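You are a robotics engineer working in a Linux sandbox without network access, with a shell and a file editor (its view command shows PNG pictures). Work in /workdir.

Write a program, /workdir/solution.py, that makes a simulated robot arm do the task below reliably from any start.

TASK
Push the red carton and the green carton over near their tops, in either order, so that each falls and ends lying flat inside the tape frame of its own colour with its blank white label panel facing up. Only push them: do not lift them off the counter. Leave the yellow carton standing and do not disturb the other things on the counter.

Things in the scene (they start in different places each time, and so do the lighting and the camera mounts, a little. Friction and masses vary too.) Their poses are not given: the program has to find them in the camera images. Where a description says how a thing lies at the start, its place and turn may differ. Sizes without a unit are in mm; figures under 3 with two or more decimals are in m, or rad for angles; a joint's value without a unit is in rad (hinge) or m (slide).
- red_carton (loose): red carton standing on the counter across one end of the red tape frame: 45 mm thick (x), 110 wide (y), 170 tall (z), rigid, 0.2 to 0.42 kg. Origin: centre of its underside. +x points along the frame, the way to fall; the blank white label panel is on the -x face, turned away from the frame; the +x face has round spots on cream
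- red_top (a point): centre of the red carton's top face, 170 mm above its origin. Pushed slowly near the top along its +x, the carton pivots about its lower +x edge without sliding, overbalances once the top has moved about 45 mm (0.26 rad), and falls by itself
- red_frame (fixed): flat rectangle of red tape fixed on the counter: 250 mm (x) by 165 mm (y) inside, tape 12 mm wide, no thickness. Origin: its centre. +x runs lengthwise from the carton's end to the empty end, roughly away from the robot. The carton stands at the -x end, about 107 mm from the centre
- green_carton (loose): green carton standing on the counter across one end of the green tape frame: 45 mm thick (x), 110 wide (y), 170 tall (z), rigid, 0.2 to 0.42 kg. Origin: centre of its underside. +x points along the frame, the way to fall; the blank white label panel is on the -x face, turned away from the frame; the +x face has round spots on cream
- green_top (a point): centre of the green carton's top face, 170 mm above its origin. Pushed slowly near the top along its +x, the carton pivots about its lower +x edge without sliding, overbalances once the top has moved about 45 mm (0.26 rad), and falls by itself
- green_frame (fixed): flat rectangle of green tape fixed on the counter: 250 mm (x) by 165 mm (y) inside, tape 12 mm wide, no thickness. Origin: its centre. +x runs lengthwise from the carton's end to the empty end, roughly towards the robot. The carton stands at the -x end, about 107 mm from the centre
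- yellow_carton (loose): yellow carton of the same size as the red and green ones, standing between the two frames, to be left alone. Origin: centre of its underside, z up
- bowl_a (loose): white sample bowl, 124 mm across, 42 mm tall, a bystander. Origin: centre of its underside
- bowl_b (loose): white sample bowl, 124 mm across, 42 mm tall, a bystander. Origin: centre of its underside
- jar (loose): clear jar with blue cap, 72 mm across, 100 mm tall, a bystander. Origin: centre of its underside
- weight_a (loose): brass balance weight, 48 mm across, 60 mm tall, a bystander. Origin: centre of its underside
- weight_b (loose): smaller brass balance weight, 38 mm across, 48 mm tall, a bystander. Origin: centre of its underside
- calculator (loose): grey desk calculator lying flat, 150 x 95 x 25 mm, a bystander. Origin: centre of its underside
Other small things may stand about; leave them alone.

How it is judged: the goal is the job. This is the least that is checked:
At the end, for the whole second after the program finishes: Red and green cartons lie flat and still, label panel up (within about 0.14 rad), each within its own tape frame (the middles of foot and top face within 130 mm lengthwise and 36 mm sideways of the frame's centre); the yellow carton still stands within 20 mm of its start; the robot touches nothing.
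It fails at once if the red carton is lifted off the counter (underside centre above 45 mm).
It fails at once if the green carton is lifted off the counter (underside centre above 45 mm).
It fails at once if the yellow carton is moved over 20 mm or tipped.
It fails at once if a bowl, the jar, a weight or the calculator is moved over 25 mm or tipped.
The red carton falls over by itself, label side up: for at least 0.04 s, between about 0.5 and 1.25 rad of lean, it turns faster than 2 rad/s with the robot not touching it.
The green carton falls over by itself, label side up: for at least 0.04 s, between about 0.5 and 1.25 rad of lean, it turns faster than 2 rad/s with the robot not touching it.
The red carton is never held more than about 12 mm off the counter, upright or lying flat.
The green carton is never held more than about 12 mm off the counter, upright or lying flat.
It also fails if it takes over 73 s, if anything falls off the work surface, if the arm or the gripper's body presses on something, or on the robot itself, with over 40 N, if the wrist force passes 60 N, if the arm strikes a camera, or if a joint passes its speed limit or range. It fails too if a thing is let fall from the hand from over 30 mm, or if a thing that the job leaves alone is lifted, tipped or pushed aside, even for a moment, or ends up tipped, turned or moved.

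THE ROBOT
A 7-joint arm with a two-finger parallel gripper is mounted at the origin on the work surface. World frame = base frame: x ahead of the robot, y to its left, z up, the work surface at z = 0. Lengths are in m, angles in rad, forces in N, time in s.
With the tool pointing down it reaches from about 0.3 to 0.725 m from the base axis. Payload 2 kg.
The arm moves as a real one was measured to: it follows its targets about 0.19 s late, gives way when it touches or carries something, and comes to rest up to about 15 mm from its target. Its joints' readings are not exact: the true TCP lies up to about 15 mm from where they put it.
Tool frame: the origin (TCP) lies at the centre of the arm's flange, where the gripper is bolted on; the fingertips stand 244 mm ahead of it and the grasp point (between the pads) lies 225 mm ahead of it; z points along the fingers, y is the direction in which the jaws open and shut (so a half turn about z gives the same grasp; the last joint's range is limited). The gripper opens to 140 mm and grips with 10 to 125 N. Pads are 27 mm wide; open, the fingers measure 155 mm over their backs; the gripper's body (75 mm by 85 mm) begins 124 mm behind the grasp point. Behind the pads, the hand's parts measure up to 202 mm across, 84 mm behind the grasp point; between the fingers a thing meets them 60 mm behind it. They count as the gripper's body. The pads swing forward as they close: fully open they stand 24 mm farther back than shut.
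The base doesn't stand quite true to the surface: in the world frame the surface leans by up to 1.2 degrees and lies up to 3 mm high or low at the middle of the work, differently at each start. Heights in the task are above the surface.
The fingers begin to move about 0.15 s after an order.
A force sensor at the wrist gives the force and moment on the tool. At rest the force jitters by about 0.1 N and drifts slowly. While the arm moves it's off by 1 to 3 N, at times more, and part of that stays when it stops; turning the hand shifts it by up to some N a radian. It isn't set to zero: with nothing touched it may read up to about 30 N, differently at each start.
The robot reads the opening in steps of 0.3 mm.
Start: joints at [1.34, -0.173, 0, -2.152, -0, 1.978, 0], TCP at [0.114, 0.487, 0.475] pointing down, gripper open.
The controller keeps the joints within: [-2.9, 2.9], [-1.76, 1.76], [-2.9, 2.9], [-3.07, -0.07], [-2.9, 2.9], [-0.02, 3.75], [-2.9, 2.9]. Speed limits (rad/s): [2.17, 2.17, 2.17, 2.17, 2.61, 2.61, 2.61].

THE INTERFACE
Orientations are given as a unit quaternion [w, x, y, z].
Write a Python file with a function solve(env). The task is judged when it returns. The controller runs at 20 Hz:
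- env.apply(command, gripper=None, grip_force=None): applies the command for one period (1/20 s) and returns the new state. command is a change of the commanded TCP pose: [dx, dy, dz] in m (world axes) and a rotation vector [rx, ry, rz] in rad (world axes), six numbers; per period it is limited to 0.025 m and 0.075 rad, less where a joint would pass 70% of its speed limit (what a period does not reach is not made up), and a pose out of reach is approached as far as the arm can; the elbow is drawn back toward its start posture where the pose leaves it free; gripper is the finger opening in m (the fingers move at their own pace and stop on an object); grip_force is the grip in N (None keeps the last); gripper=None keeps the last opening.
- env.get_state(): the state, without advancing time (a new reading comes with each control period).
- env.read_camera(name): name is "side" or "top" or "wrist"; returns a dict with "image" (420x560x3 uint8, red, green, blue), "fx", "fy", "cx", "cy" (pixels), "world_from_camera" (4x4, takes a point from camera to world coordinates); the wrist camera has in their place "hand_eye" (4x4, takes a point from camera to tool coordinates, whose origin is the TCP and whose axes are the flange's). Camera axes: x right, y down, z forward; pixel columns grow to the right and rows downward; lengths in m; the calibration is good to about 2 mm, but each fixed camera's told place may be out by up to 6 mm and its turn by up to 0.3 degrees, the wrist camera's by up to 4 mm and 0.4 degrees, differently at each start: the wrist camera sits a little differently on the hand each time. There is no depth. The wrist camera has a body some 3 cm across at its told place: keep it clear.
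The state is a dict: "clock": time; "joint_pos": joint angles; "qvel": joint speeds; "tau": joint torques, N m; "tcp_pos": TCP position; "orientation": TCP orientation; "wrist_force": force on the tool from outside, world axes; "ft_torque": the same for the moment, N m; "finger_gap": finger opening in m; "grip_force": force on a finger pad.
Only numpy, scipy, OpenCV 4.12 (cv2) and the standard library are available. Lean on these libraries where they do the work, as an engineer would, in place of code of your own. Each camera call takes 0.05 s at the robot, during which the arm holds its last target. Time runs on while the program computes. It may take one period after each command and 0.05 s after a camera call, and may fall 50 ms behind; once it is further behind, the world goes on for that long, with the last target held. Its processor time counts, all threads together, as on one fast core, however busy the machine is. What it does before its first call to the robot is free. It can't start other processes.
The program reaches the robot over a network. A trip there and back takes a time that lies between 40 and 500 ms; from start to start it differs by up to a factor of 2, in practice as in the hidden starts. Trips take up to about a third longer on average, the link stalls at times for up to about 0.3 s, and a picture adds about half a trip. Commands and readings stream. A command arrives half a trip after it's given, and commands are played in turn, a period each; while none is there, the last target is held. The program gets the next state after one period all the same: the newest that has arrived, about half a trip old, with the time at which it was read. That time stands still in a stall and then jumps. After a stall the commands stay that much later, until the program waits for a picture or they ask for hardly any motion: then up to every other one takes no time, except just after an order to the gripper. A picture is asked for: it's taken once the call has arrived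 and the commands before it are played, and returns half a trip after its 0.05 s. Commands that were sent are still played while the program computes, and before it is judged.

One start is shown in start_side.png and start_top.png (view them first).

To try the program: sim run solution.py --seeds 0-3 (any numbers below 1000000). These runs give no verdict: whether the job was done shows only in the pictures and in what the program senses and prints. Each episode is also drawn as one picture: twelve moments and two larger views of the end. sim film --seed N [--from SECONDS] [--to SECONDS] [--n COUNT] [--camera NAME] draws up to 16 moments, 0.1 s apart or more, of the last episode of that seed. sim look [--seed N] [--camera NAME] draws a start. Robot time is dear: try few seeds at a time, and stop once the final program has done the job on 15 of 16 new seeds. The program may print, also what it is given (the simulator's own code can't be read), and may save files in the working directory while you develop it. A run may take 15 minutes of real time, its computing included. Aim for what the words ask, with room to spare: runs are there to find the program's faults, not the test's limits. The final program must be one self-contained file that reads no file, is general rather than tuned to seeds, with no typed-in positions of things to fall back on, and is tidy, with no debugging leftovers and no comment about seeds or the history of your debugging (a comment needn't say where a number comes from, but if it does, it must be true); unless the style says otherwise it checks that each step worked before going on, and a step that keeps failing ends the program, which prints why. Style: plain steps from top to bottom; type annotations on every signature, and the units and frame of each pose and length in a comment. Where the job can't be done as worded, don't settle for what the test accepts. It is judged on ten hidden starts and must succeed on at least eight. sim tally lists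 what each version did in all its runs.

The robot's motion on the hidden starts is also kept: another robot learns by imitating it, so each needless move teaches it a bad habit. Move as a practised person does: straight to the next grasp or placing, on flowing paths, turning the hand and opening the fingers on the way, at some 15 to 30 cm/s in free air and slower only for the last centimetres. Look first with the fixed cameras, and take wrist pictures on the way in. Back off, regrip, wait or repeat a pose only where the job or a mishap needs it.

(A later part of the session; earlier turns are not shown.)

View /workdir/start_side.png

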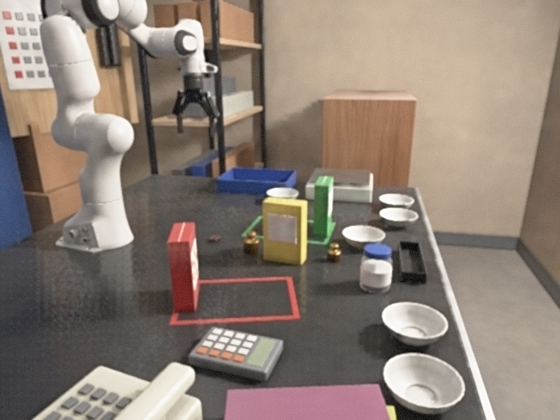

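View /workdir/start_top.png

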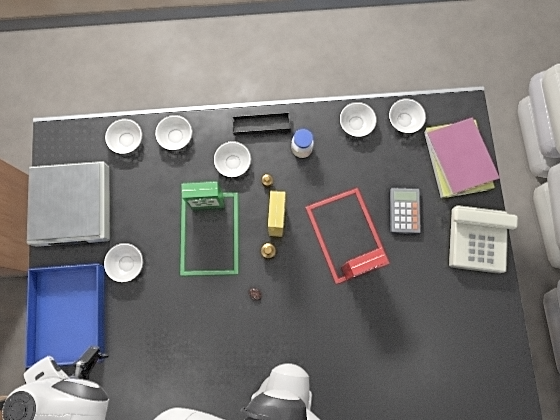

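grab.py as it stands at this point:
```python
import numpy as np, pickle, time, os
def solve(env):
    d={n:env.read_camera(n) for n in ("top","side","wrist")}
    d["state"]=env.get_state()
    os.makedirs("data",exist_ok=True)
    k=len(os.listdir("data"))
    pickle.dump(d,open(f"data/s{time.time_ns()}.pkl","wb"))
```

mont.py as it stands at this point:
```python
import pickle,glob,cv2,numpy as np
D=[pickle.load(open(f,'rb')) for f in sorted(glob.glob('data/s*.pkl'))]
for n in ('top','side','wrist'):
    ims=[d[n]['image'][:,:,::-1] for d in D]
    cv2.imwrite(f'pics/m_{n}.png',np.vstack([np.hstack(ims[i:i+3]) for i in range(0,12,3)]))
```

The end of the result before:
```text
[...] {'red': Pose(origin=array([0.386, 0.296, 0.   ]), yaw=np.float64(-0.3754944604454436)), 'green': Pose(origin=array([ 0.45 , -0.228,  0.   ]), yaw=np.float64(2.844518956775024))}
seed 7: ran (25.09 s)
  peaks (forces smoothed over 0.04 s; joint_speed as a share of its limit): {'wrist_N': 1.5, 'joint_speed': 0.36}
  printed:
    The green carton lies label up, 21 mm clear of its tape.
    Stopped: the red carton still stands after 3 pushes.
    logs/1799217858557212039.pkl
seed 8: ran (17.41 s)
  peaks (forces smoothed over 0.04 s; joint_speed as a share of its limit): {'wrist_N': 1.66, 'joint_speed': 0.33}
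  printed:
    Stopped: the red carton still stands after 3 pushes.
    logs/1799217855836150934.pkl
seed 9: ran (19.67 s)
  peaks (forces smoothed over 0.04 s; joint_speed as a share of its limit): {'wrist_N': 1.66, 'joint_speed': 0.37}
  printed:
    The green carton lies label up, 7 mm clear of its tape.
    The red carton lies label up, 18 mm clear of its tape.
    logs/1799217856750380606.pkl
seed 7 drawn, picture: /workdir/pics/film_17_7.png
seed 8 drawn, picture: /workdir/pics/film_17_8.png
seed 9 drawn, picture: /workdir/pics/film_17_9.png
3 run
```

```bash
cd /workdir; cat > rep.py <<'E'
# replay logged pictures through solution.py, drawing the fits
import pickle,glob,cv2,numpy as np,sys,time,solution as S
from scipy.spatial.transform import Rotation as Ro
np.set_printoptions(precision=1,suppress=True,linewidth=200)
fs=sys.argv[1:]; tiles=[]
for f in fs:
    log,ex=pickle.load(open(f,'rb')); cams=[e for e in log if e[0]=='c']
    class E:
        st=log[0][1]
        def get_state(s): return s.st
        def apply(s,*a,**k): return s.st
        def read_camera(s,n):
            e=cams.pop(0); s.st=e[3]
            if n=='wrist': tiles.append(e[2]['image'][:,:,::-1].copy())
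            return e[2]
    if not hasattr(S,'_fo'): S._fo=S.fit_outline; S._fc=S.fit_carton; S._sl=S.slide_onto_carton
    def draw(v,p,size,col): cv2.polylines(tiles[-1],[cv2.convexHull((v.project(p.corners(size))*16).astype(np.int32))],True,col,1,cv2.LINE_AA,4)
    def sl(v,c,g,size):
        global G; G=g; return S._sl(v,c,g,size)
    def fo(v,c,g,size):
        t=time.process_time(); p=S._fo(v,c,g,size); t=time.process_time()-t
        draw(v,g,size,(255,0,0)); g0=G if size[2] else g
        if p: draw(v,p,size,(255,255,0))
        print('  ',c,size*1e3,p and (g0.to_local(p.origin)*1e3,round(float(p.yaw-g0.yaw),3)),'%.0fms'%(t*1e3))
        return p
    S.fit_outline=fo; S.slide_onto_carton=sl
    print(f)
    try: S.solve(E())
    except IndexError: print('out of pictures')
while len(tiles)%4: tiles.append(tiles[0]*0)
cv2.imwrite('pics/z.png',np.vstack([np.hstack(tiles[i:i+4]) for i in range(0,min(len(tiles),16),4)]))
E
python3 rep.py logs/1799217856750380606.pkl logs/1799217858557212039.pkl logs/1799217855836150934.pkl
```

View /workdir/pics/z.png

View /workdir/pics/film_17_9.png

```text
logs/1799217856750380606.pkl
   green [ 45. 110. 170.] (array([-5.5, 22.4, 18.6]), 0.02) 9ms
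   green [170. 110.  45.] (array([ 16.5, -32. ,  -6.4]), -0.03) 8ms
   green [274. 189.   0.] (array([  6.9, -11.3,  -7.5]), -0.03) 8ms
The green carton lies label up, 7 mm clear of its tape.
   red [ 45. 110. 170.] (array([-15.6, -21.8,  25.5]), -0.054) 9ms
   red [170. 110.  45.] None 3ms
   red [170. 110.  45.] None 3ms
   red [170. 110.  45.] None 3ms
   red [ 45. 110. 170.] (array([ -2.3,  16.6, -18.5]), -0.011) 8ms
   red [170. 110.  45.] (array([ 12.5, -11.2,  -0.4]), 0.0) 8ms
   red [274. 189.   0.] (array([12.5, -6. ,  0.4]), 0.056) 9ms
The red carton lies label up, 18 mm clear of its tape.
logs/1799217858557212039.pkl
   green [ 45. 110. 170.] (array([-15.3,   9.4,   9.8]), 0.038) 7ms
   green [170. 110.  45.] (array([11.7, -5.1,  5.5]), 0.0) 6ms
   green [274. 189.   0.] (array([ 6.6, -8.5, 10.1]), -0.033) 7ms
The green carton lies label up, 21 mm clear of its tape.
   red [ 45. 110. 170.] (array([ -6.6, -18.9,  21.2]), -0.029) 8ms
   red [170. 110.  45.] None 1ms
   red [170. 110.  45.] None 2ms
   red [170. 110.  45.] None 2ms
   red [ 45. 110. 170.] (array([-11.2,  -3.1,  15.3]), -0.005) 6ms
   red [170. 110.  45.] None 3ms
   red [170. 110.  45.] None 3ms
   red [170. 110.  45.] None 3ms
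   red [ 45. 110. 170.] (array([-2.9, -2.3,  6.9]), 0.008) 7ms
   red [170. 110.  45.] None 3ms
   red [170. 110.  45.] None 3ms
   red [170. 110.  45.] None 3ms
Stopped: the red carton still stands after 3 pushes.
logs/1799217855836150934.pkl
   red [ 45. 110. 170.] (array([  8.2, -12.5,  25. ]), -0.029) 9ms
   red [170. 110.  45.] None 2ms
   red [170. 110.  45.] None 2ms
   red [170. 110.  45.] None 2ms
   red [ 45. 110. 170.] (array([-15.4,  -0.1,  13.5]), -0.019) 7ms
   red [170. 110.  45.] None 2ms
   red [170. 110.  45.] None 2ms
   red [170. 110.  45.] None 2ms
   red [ 45. 110. 170.] (array([-0.9, -0.1,  2.2]), 0.002) 6ms
   red [170. 110.  45.] None 2ms
   red [170. 110.  45.] None 2ms
   red [170. 110.  45.] None 2ms
Stopped: the red carton still stands after 3 pushes.
```

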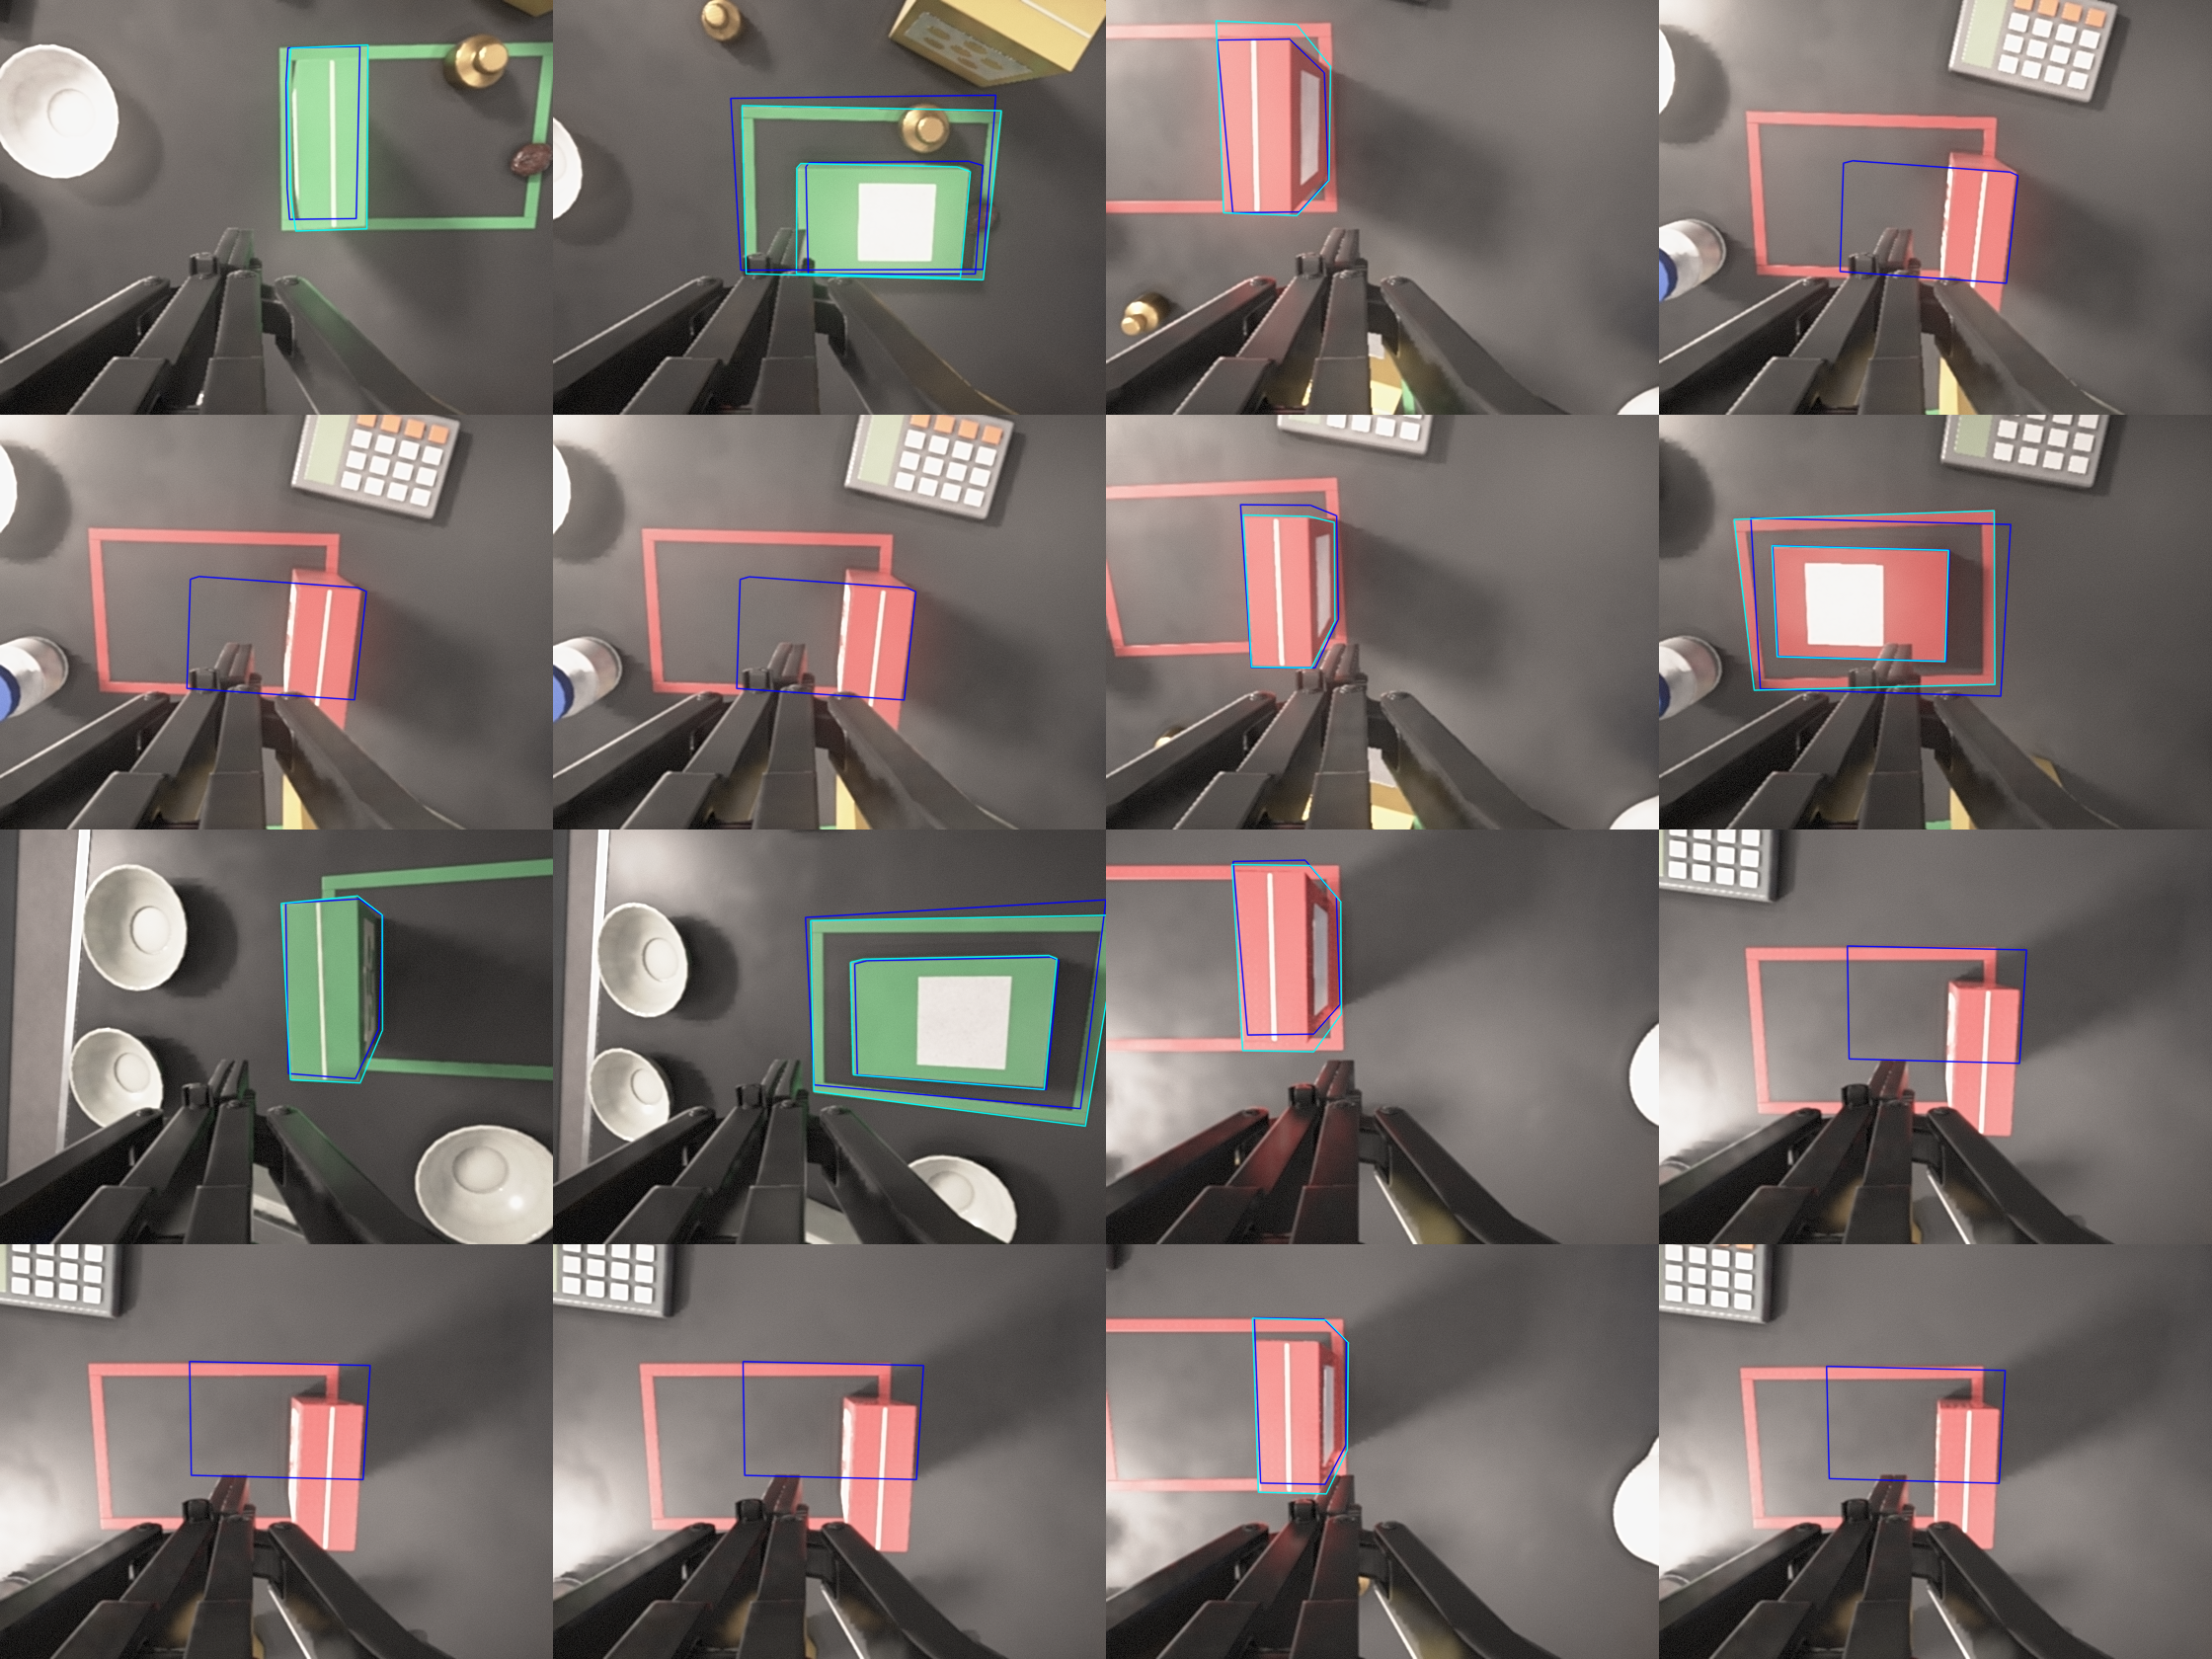

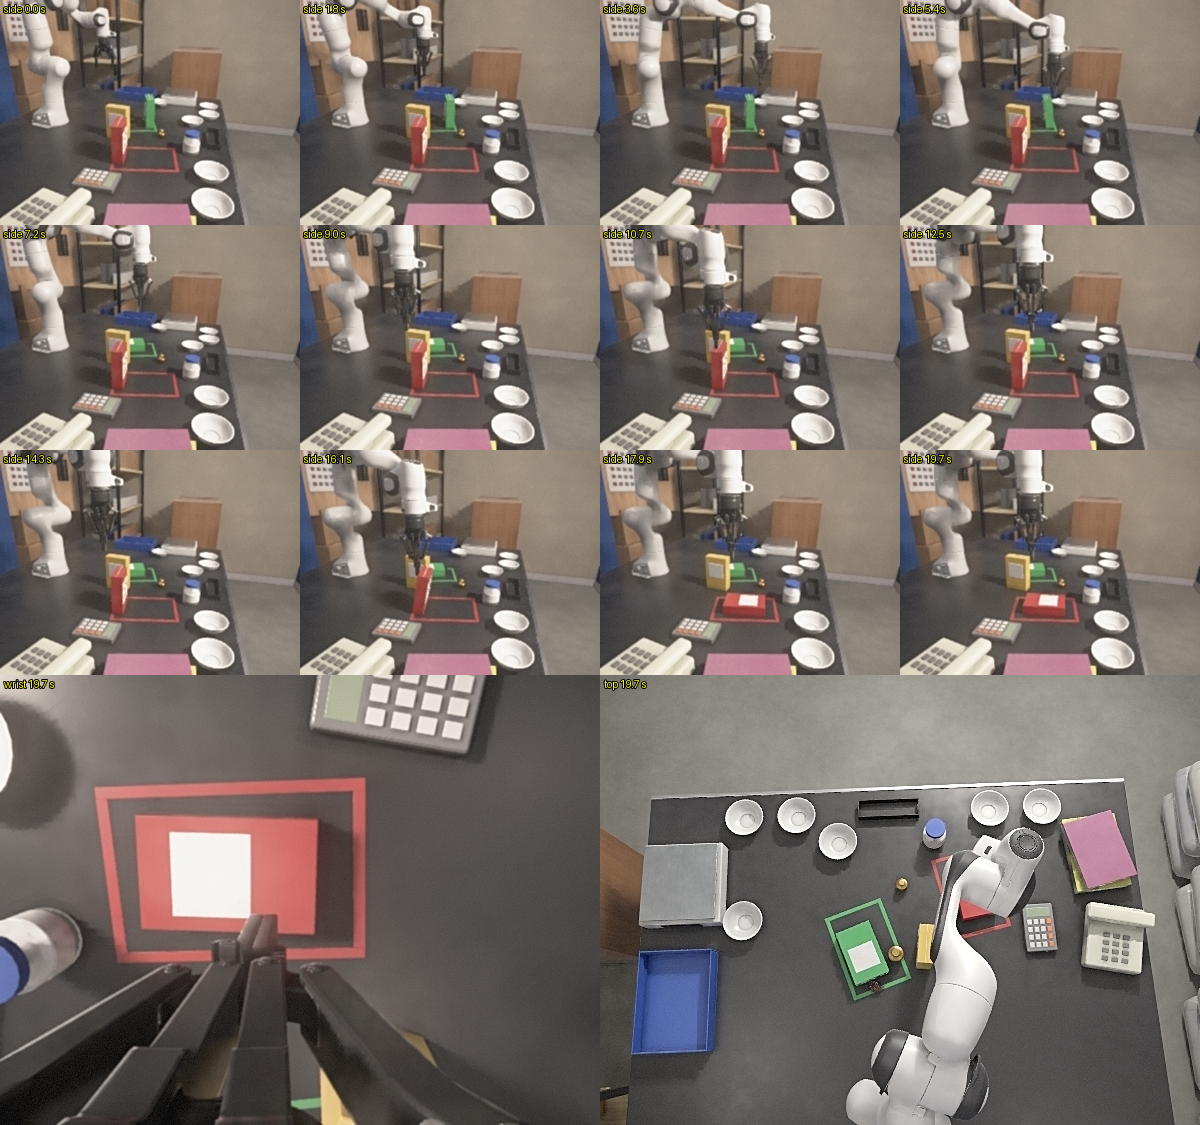

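```bash
cd /workdir; sim film --seed 9 --from 5.3 --to 6.8 --n 16 --camera wrist; time (for s in $(seq 100 159); do p=$(sim look --seed $s --camera top | awk '{print $2}'); mkdir -p looks; mv $p looks/$s.png; done); python3 - <<'E'
import cv2,numpy as np
ims=[]
for s in range(100,160):
    im=cv2.imread(f'looks/{s}.png'); im=im[125:335,115:435].copy(); cv2.putText(im,str(s),(2,205),0,.5,(0,255,255)); ims.append(im)
cv2.imwrite('pics/z.png',np.vstack([np.hstack(ims[i:i+6]) for i in range(0,60,6)]))
E
ls -t pics | head -3
```

View /workdir/pics/z.png

```text
picture: /workdir/pics/part_0_9.png
z.png
part_0_9.png
film_17_9.png

real	1m55.717s
user	0m1.957s
sys	0m0.512s
```

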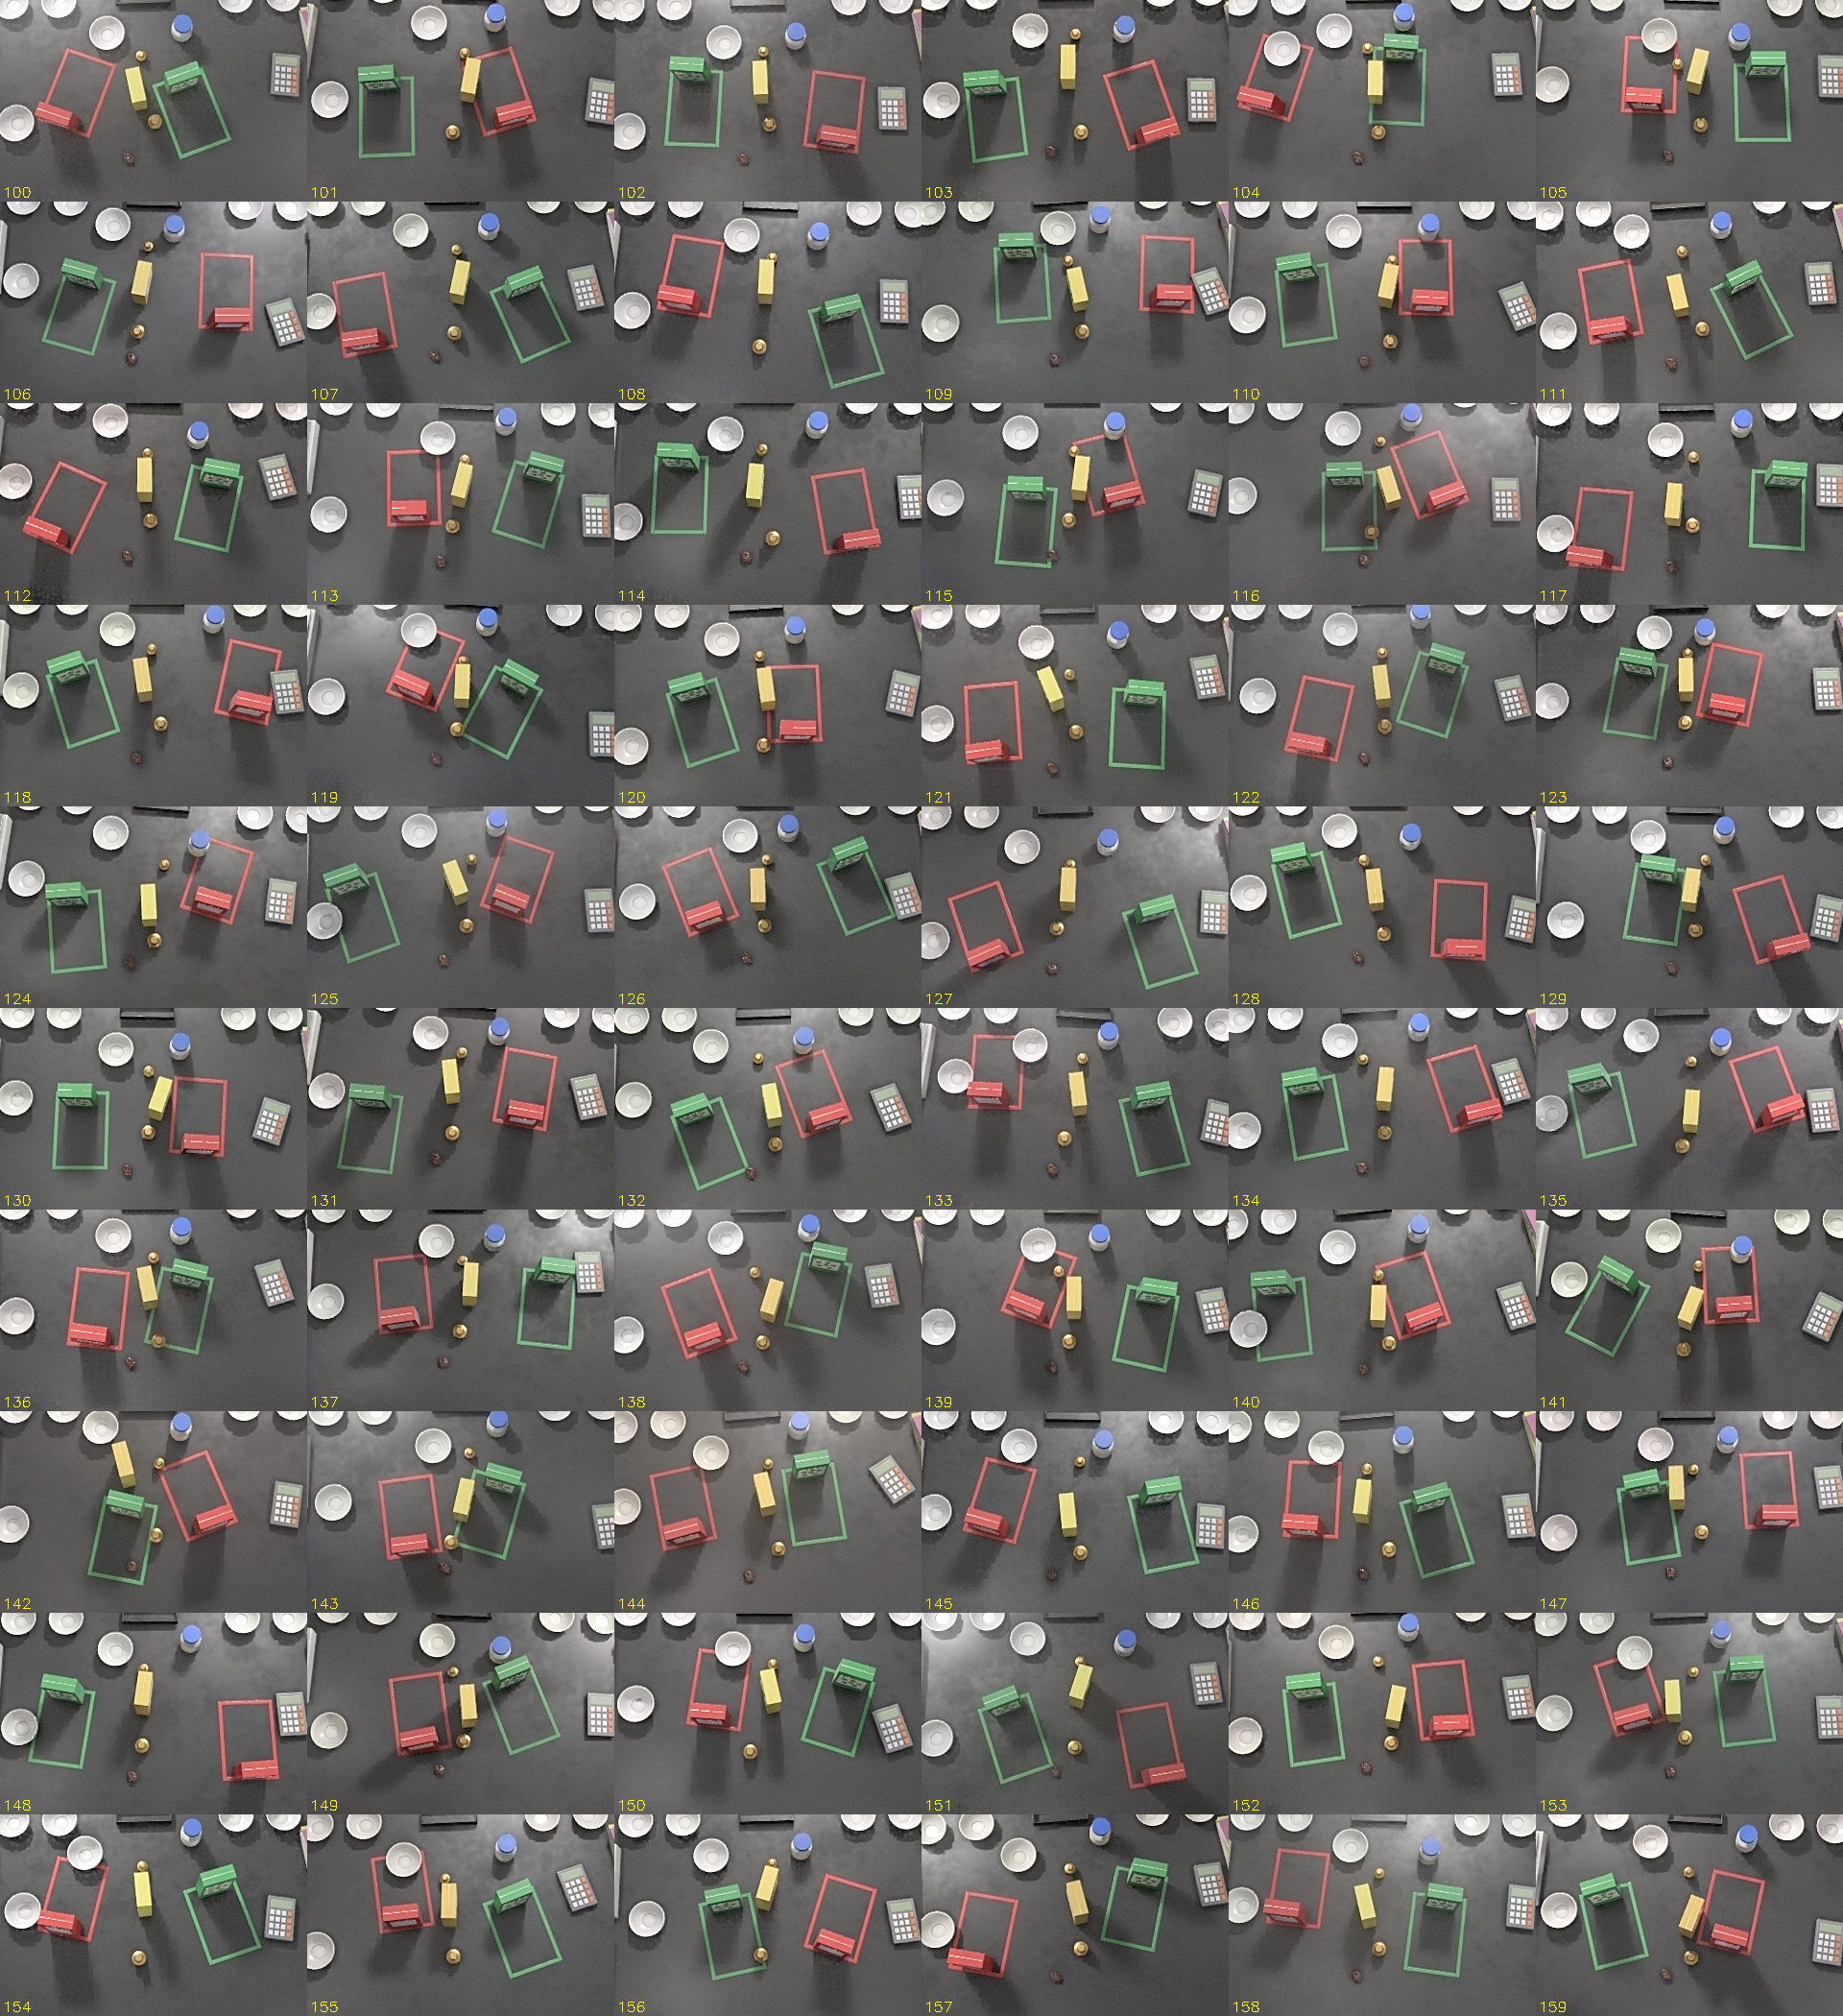

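View /workdir/pics/part_0_9.png

```bash
cd /workdir; cat > ov.py <<'E'
import pickle,glob,cv2,numpy as np,solution as S
D=[pickle.load(open(f,'rb')) for f in sorted(glob.glob('data/s*.pkl'))]
d=D[0]['top'];K=np.array([[d['fx'],0,d['cx']],[0,d['fy'],d['cy']],[0,0,1]])
T=np.mean([d['top']['world_from_camera'] for d in D],0); u,_,vt=np.linalg.svd(T[:3,:3]);T[:3,:3]=u@vt
print(T,np.std([d['top']['world_from_camera'][:3,3] for d in D],0))
tiles=[]
for s in range(100,160):
    im=cv2.imread(f'looks/{s}.png')[:,:,::-1].copy(); v=S.View(im,K,T)
    for c in('red','green'):
        f=S.fit_tape(v,c)
        if not f: print(s,c,'none'); continue
        g=np.mgrid[-.16:.16:.001,-.12:.12:.001].transpose(1,2,0)
        px=v.project(f.to_world(np.c_[g.reshape(-1,2),np.full(320*240,.04)])).reshape(320,240,2).astype(np.float32)
        t=cv2.remap(im,px,None,cv2.INTER_CUBIC)
        sub=t[120:262,52:188].astype(int); bg=np.median(sub.reshape(-1,3),0)
        odd=(np.abs(sub-bg).max(2)>45)&(S.colour_mask(t,c)[120:262,52:188]==0)
        odd=cv2.morphologyEx(odd.astype(np.uint8),cv2.MORPH_OPEN,np.ones((5,5)))
        if odd.sum()>15:
            t=t[:,:,::-1].copy(); cv2.rectangle(t,(65,75),(175,250),(255,255,0)); cv2.putText(t,f'{s} {c}',(2,15),0,.5,(0,255,255)); tiles.append(t[::1])
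print(len(tiles))
while len(tiles)%8: tiles.append(tiles[0]*0)
cv2.imwrite('pics/z.png',np.vstack([np.hstack(tiles[i:i+8]) for i in range(0,len(tiles),8)]))
E
python3 ov.py; sim run grab.py --seeds 104; python3 -c "
import pickle,glob,cv2,numpy as np
d=pickle.load(open(sorted(glob.glob('data/s*'))[-1],'rb'))
print(np.abs(d['top']['image'][:,:,::-1].astype(int)-cv2.imread('looks/104.png')).mean())"
```

View /workdir/pics/z.png

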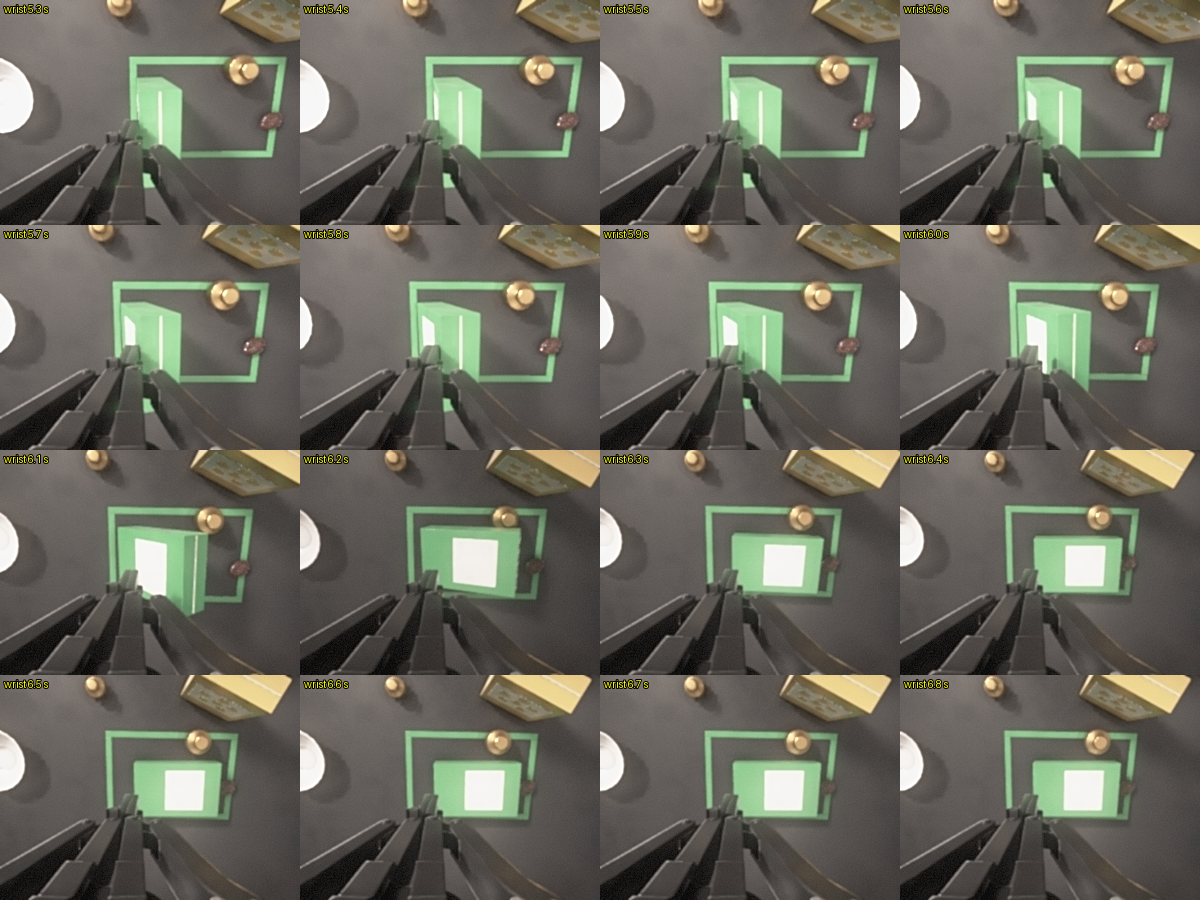

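```text
[[-9.94693591e-05 -9.76322488e-01  2.16320108e-01  2.27704499e-01]
 [-9.99995999e-01  7.08627180e-04  2.73844024e-03 -2.65615620e-02]
 [-2.82689110e-03 -2.16318970e-01 -9.76318653e-01  1.61964609e+00]
 [ 0.00000000e+00  0.00000000e+00  0.00000000e+00  1.00000000e+00]] [0.02404995 0.01419948 0.01028146]
22
seed 104: ran (2.13 s)
  peaks (forces smoothed over 0.04 s; joint_speed as a share of its limit): {'wrist_N': 0.09, 'joint_speed': 0.0}
1 run
3.074640022675737
```

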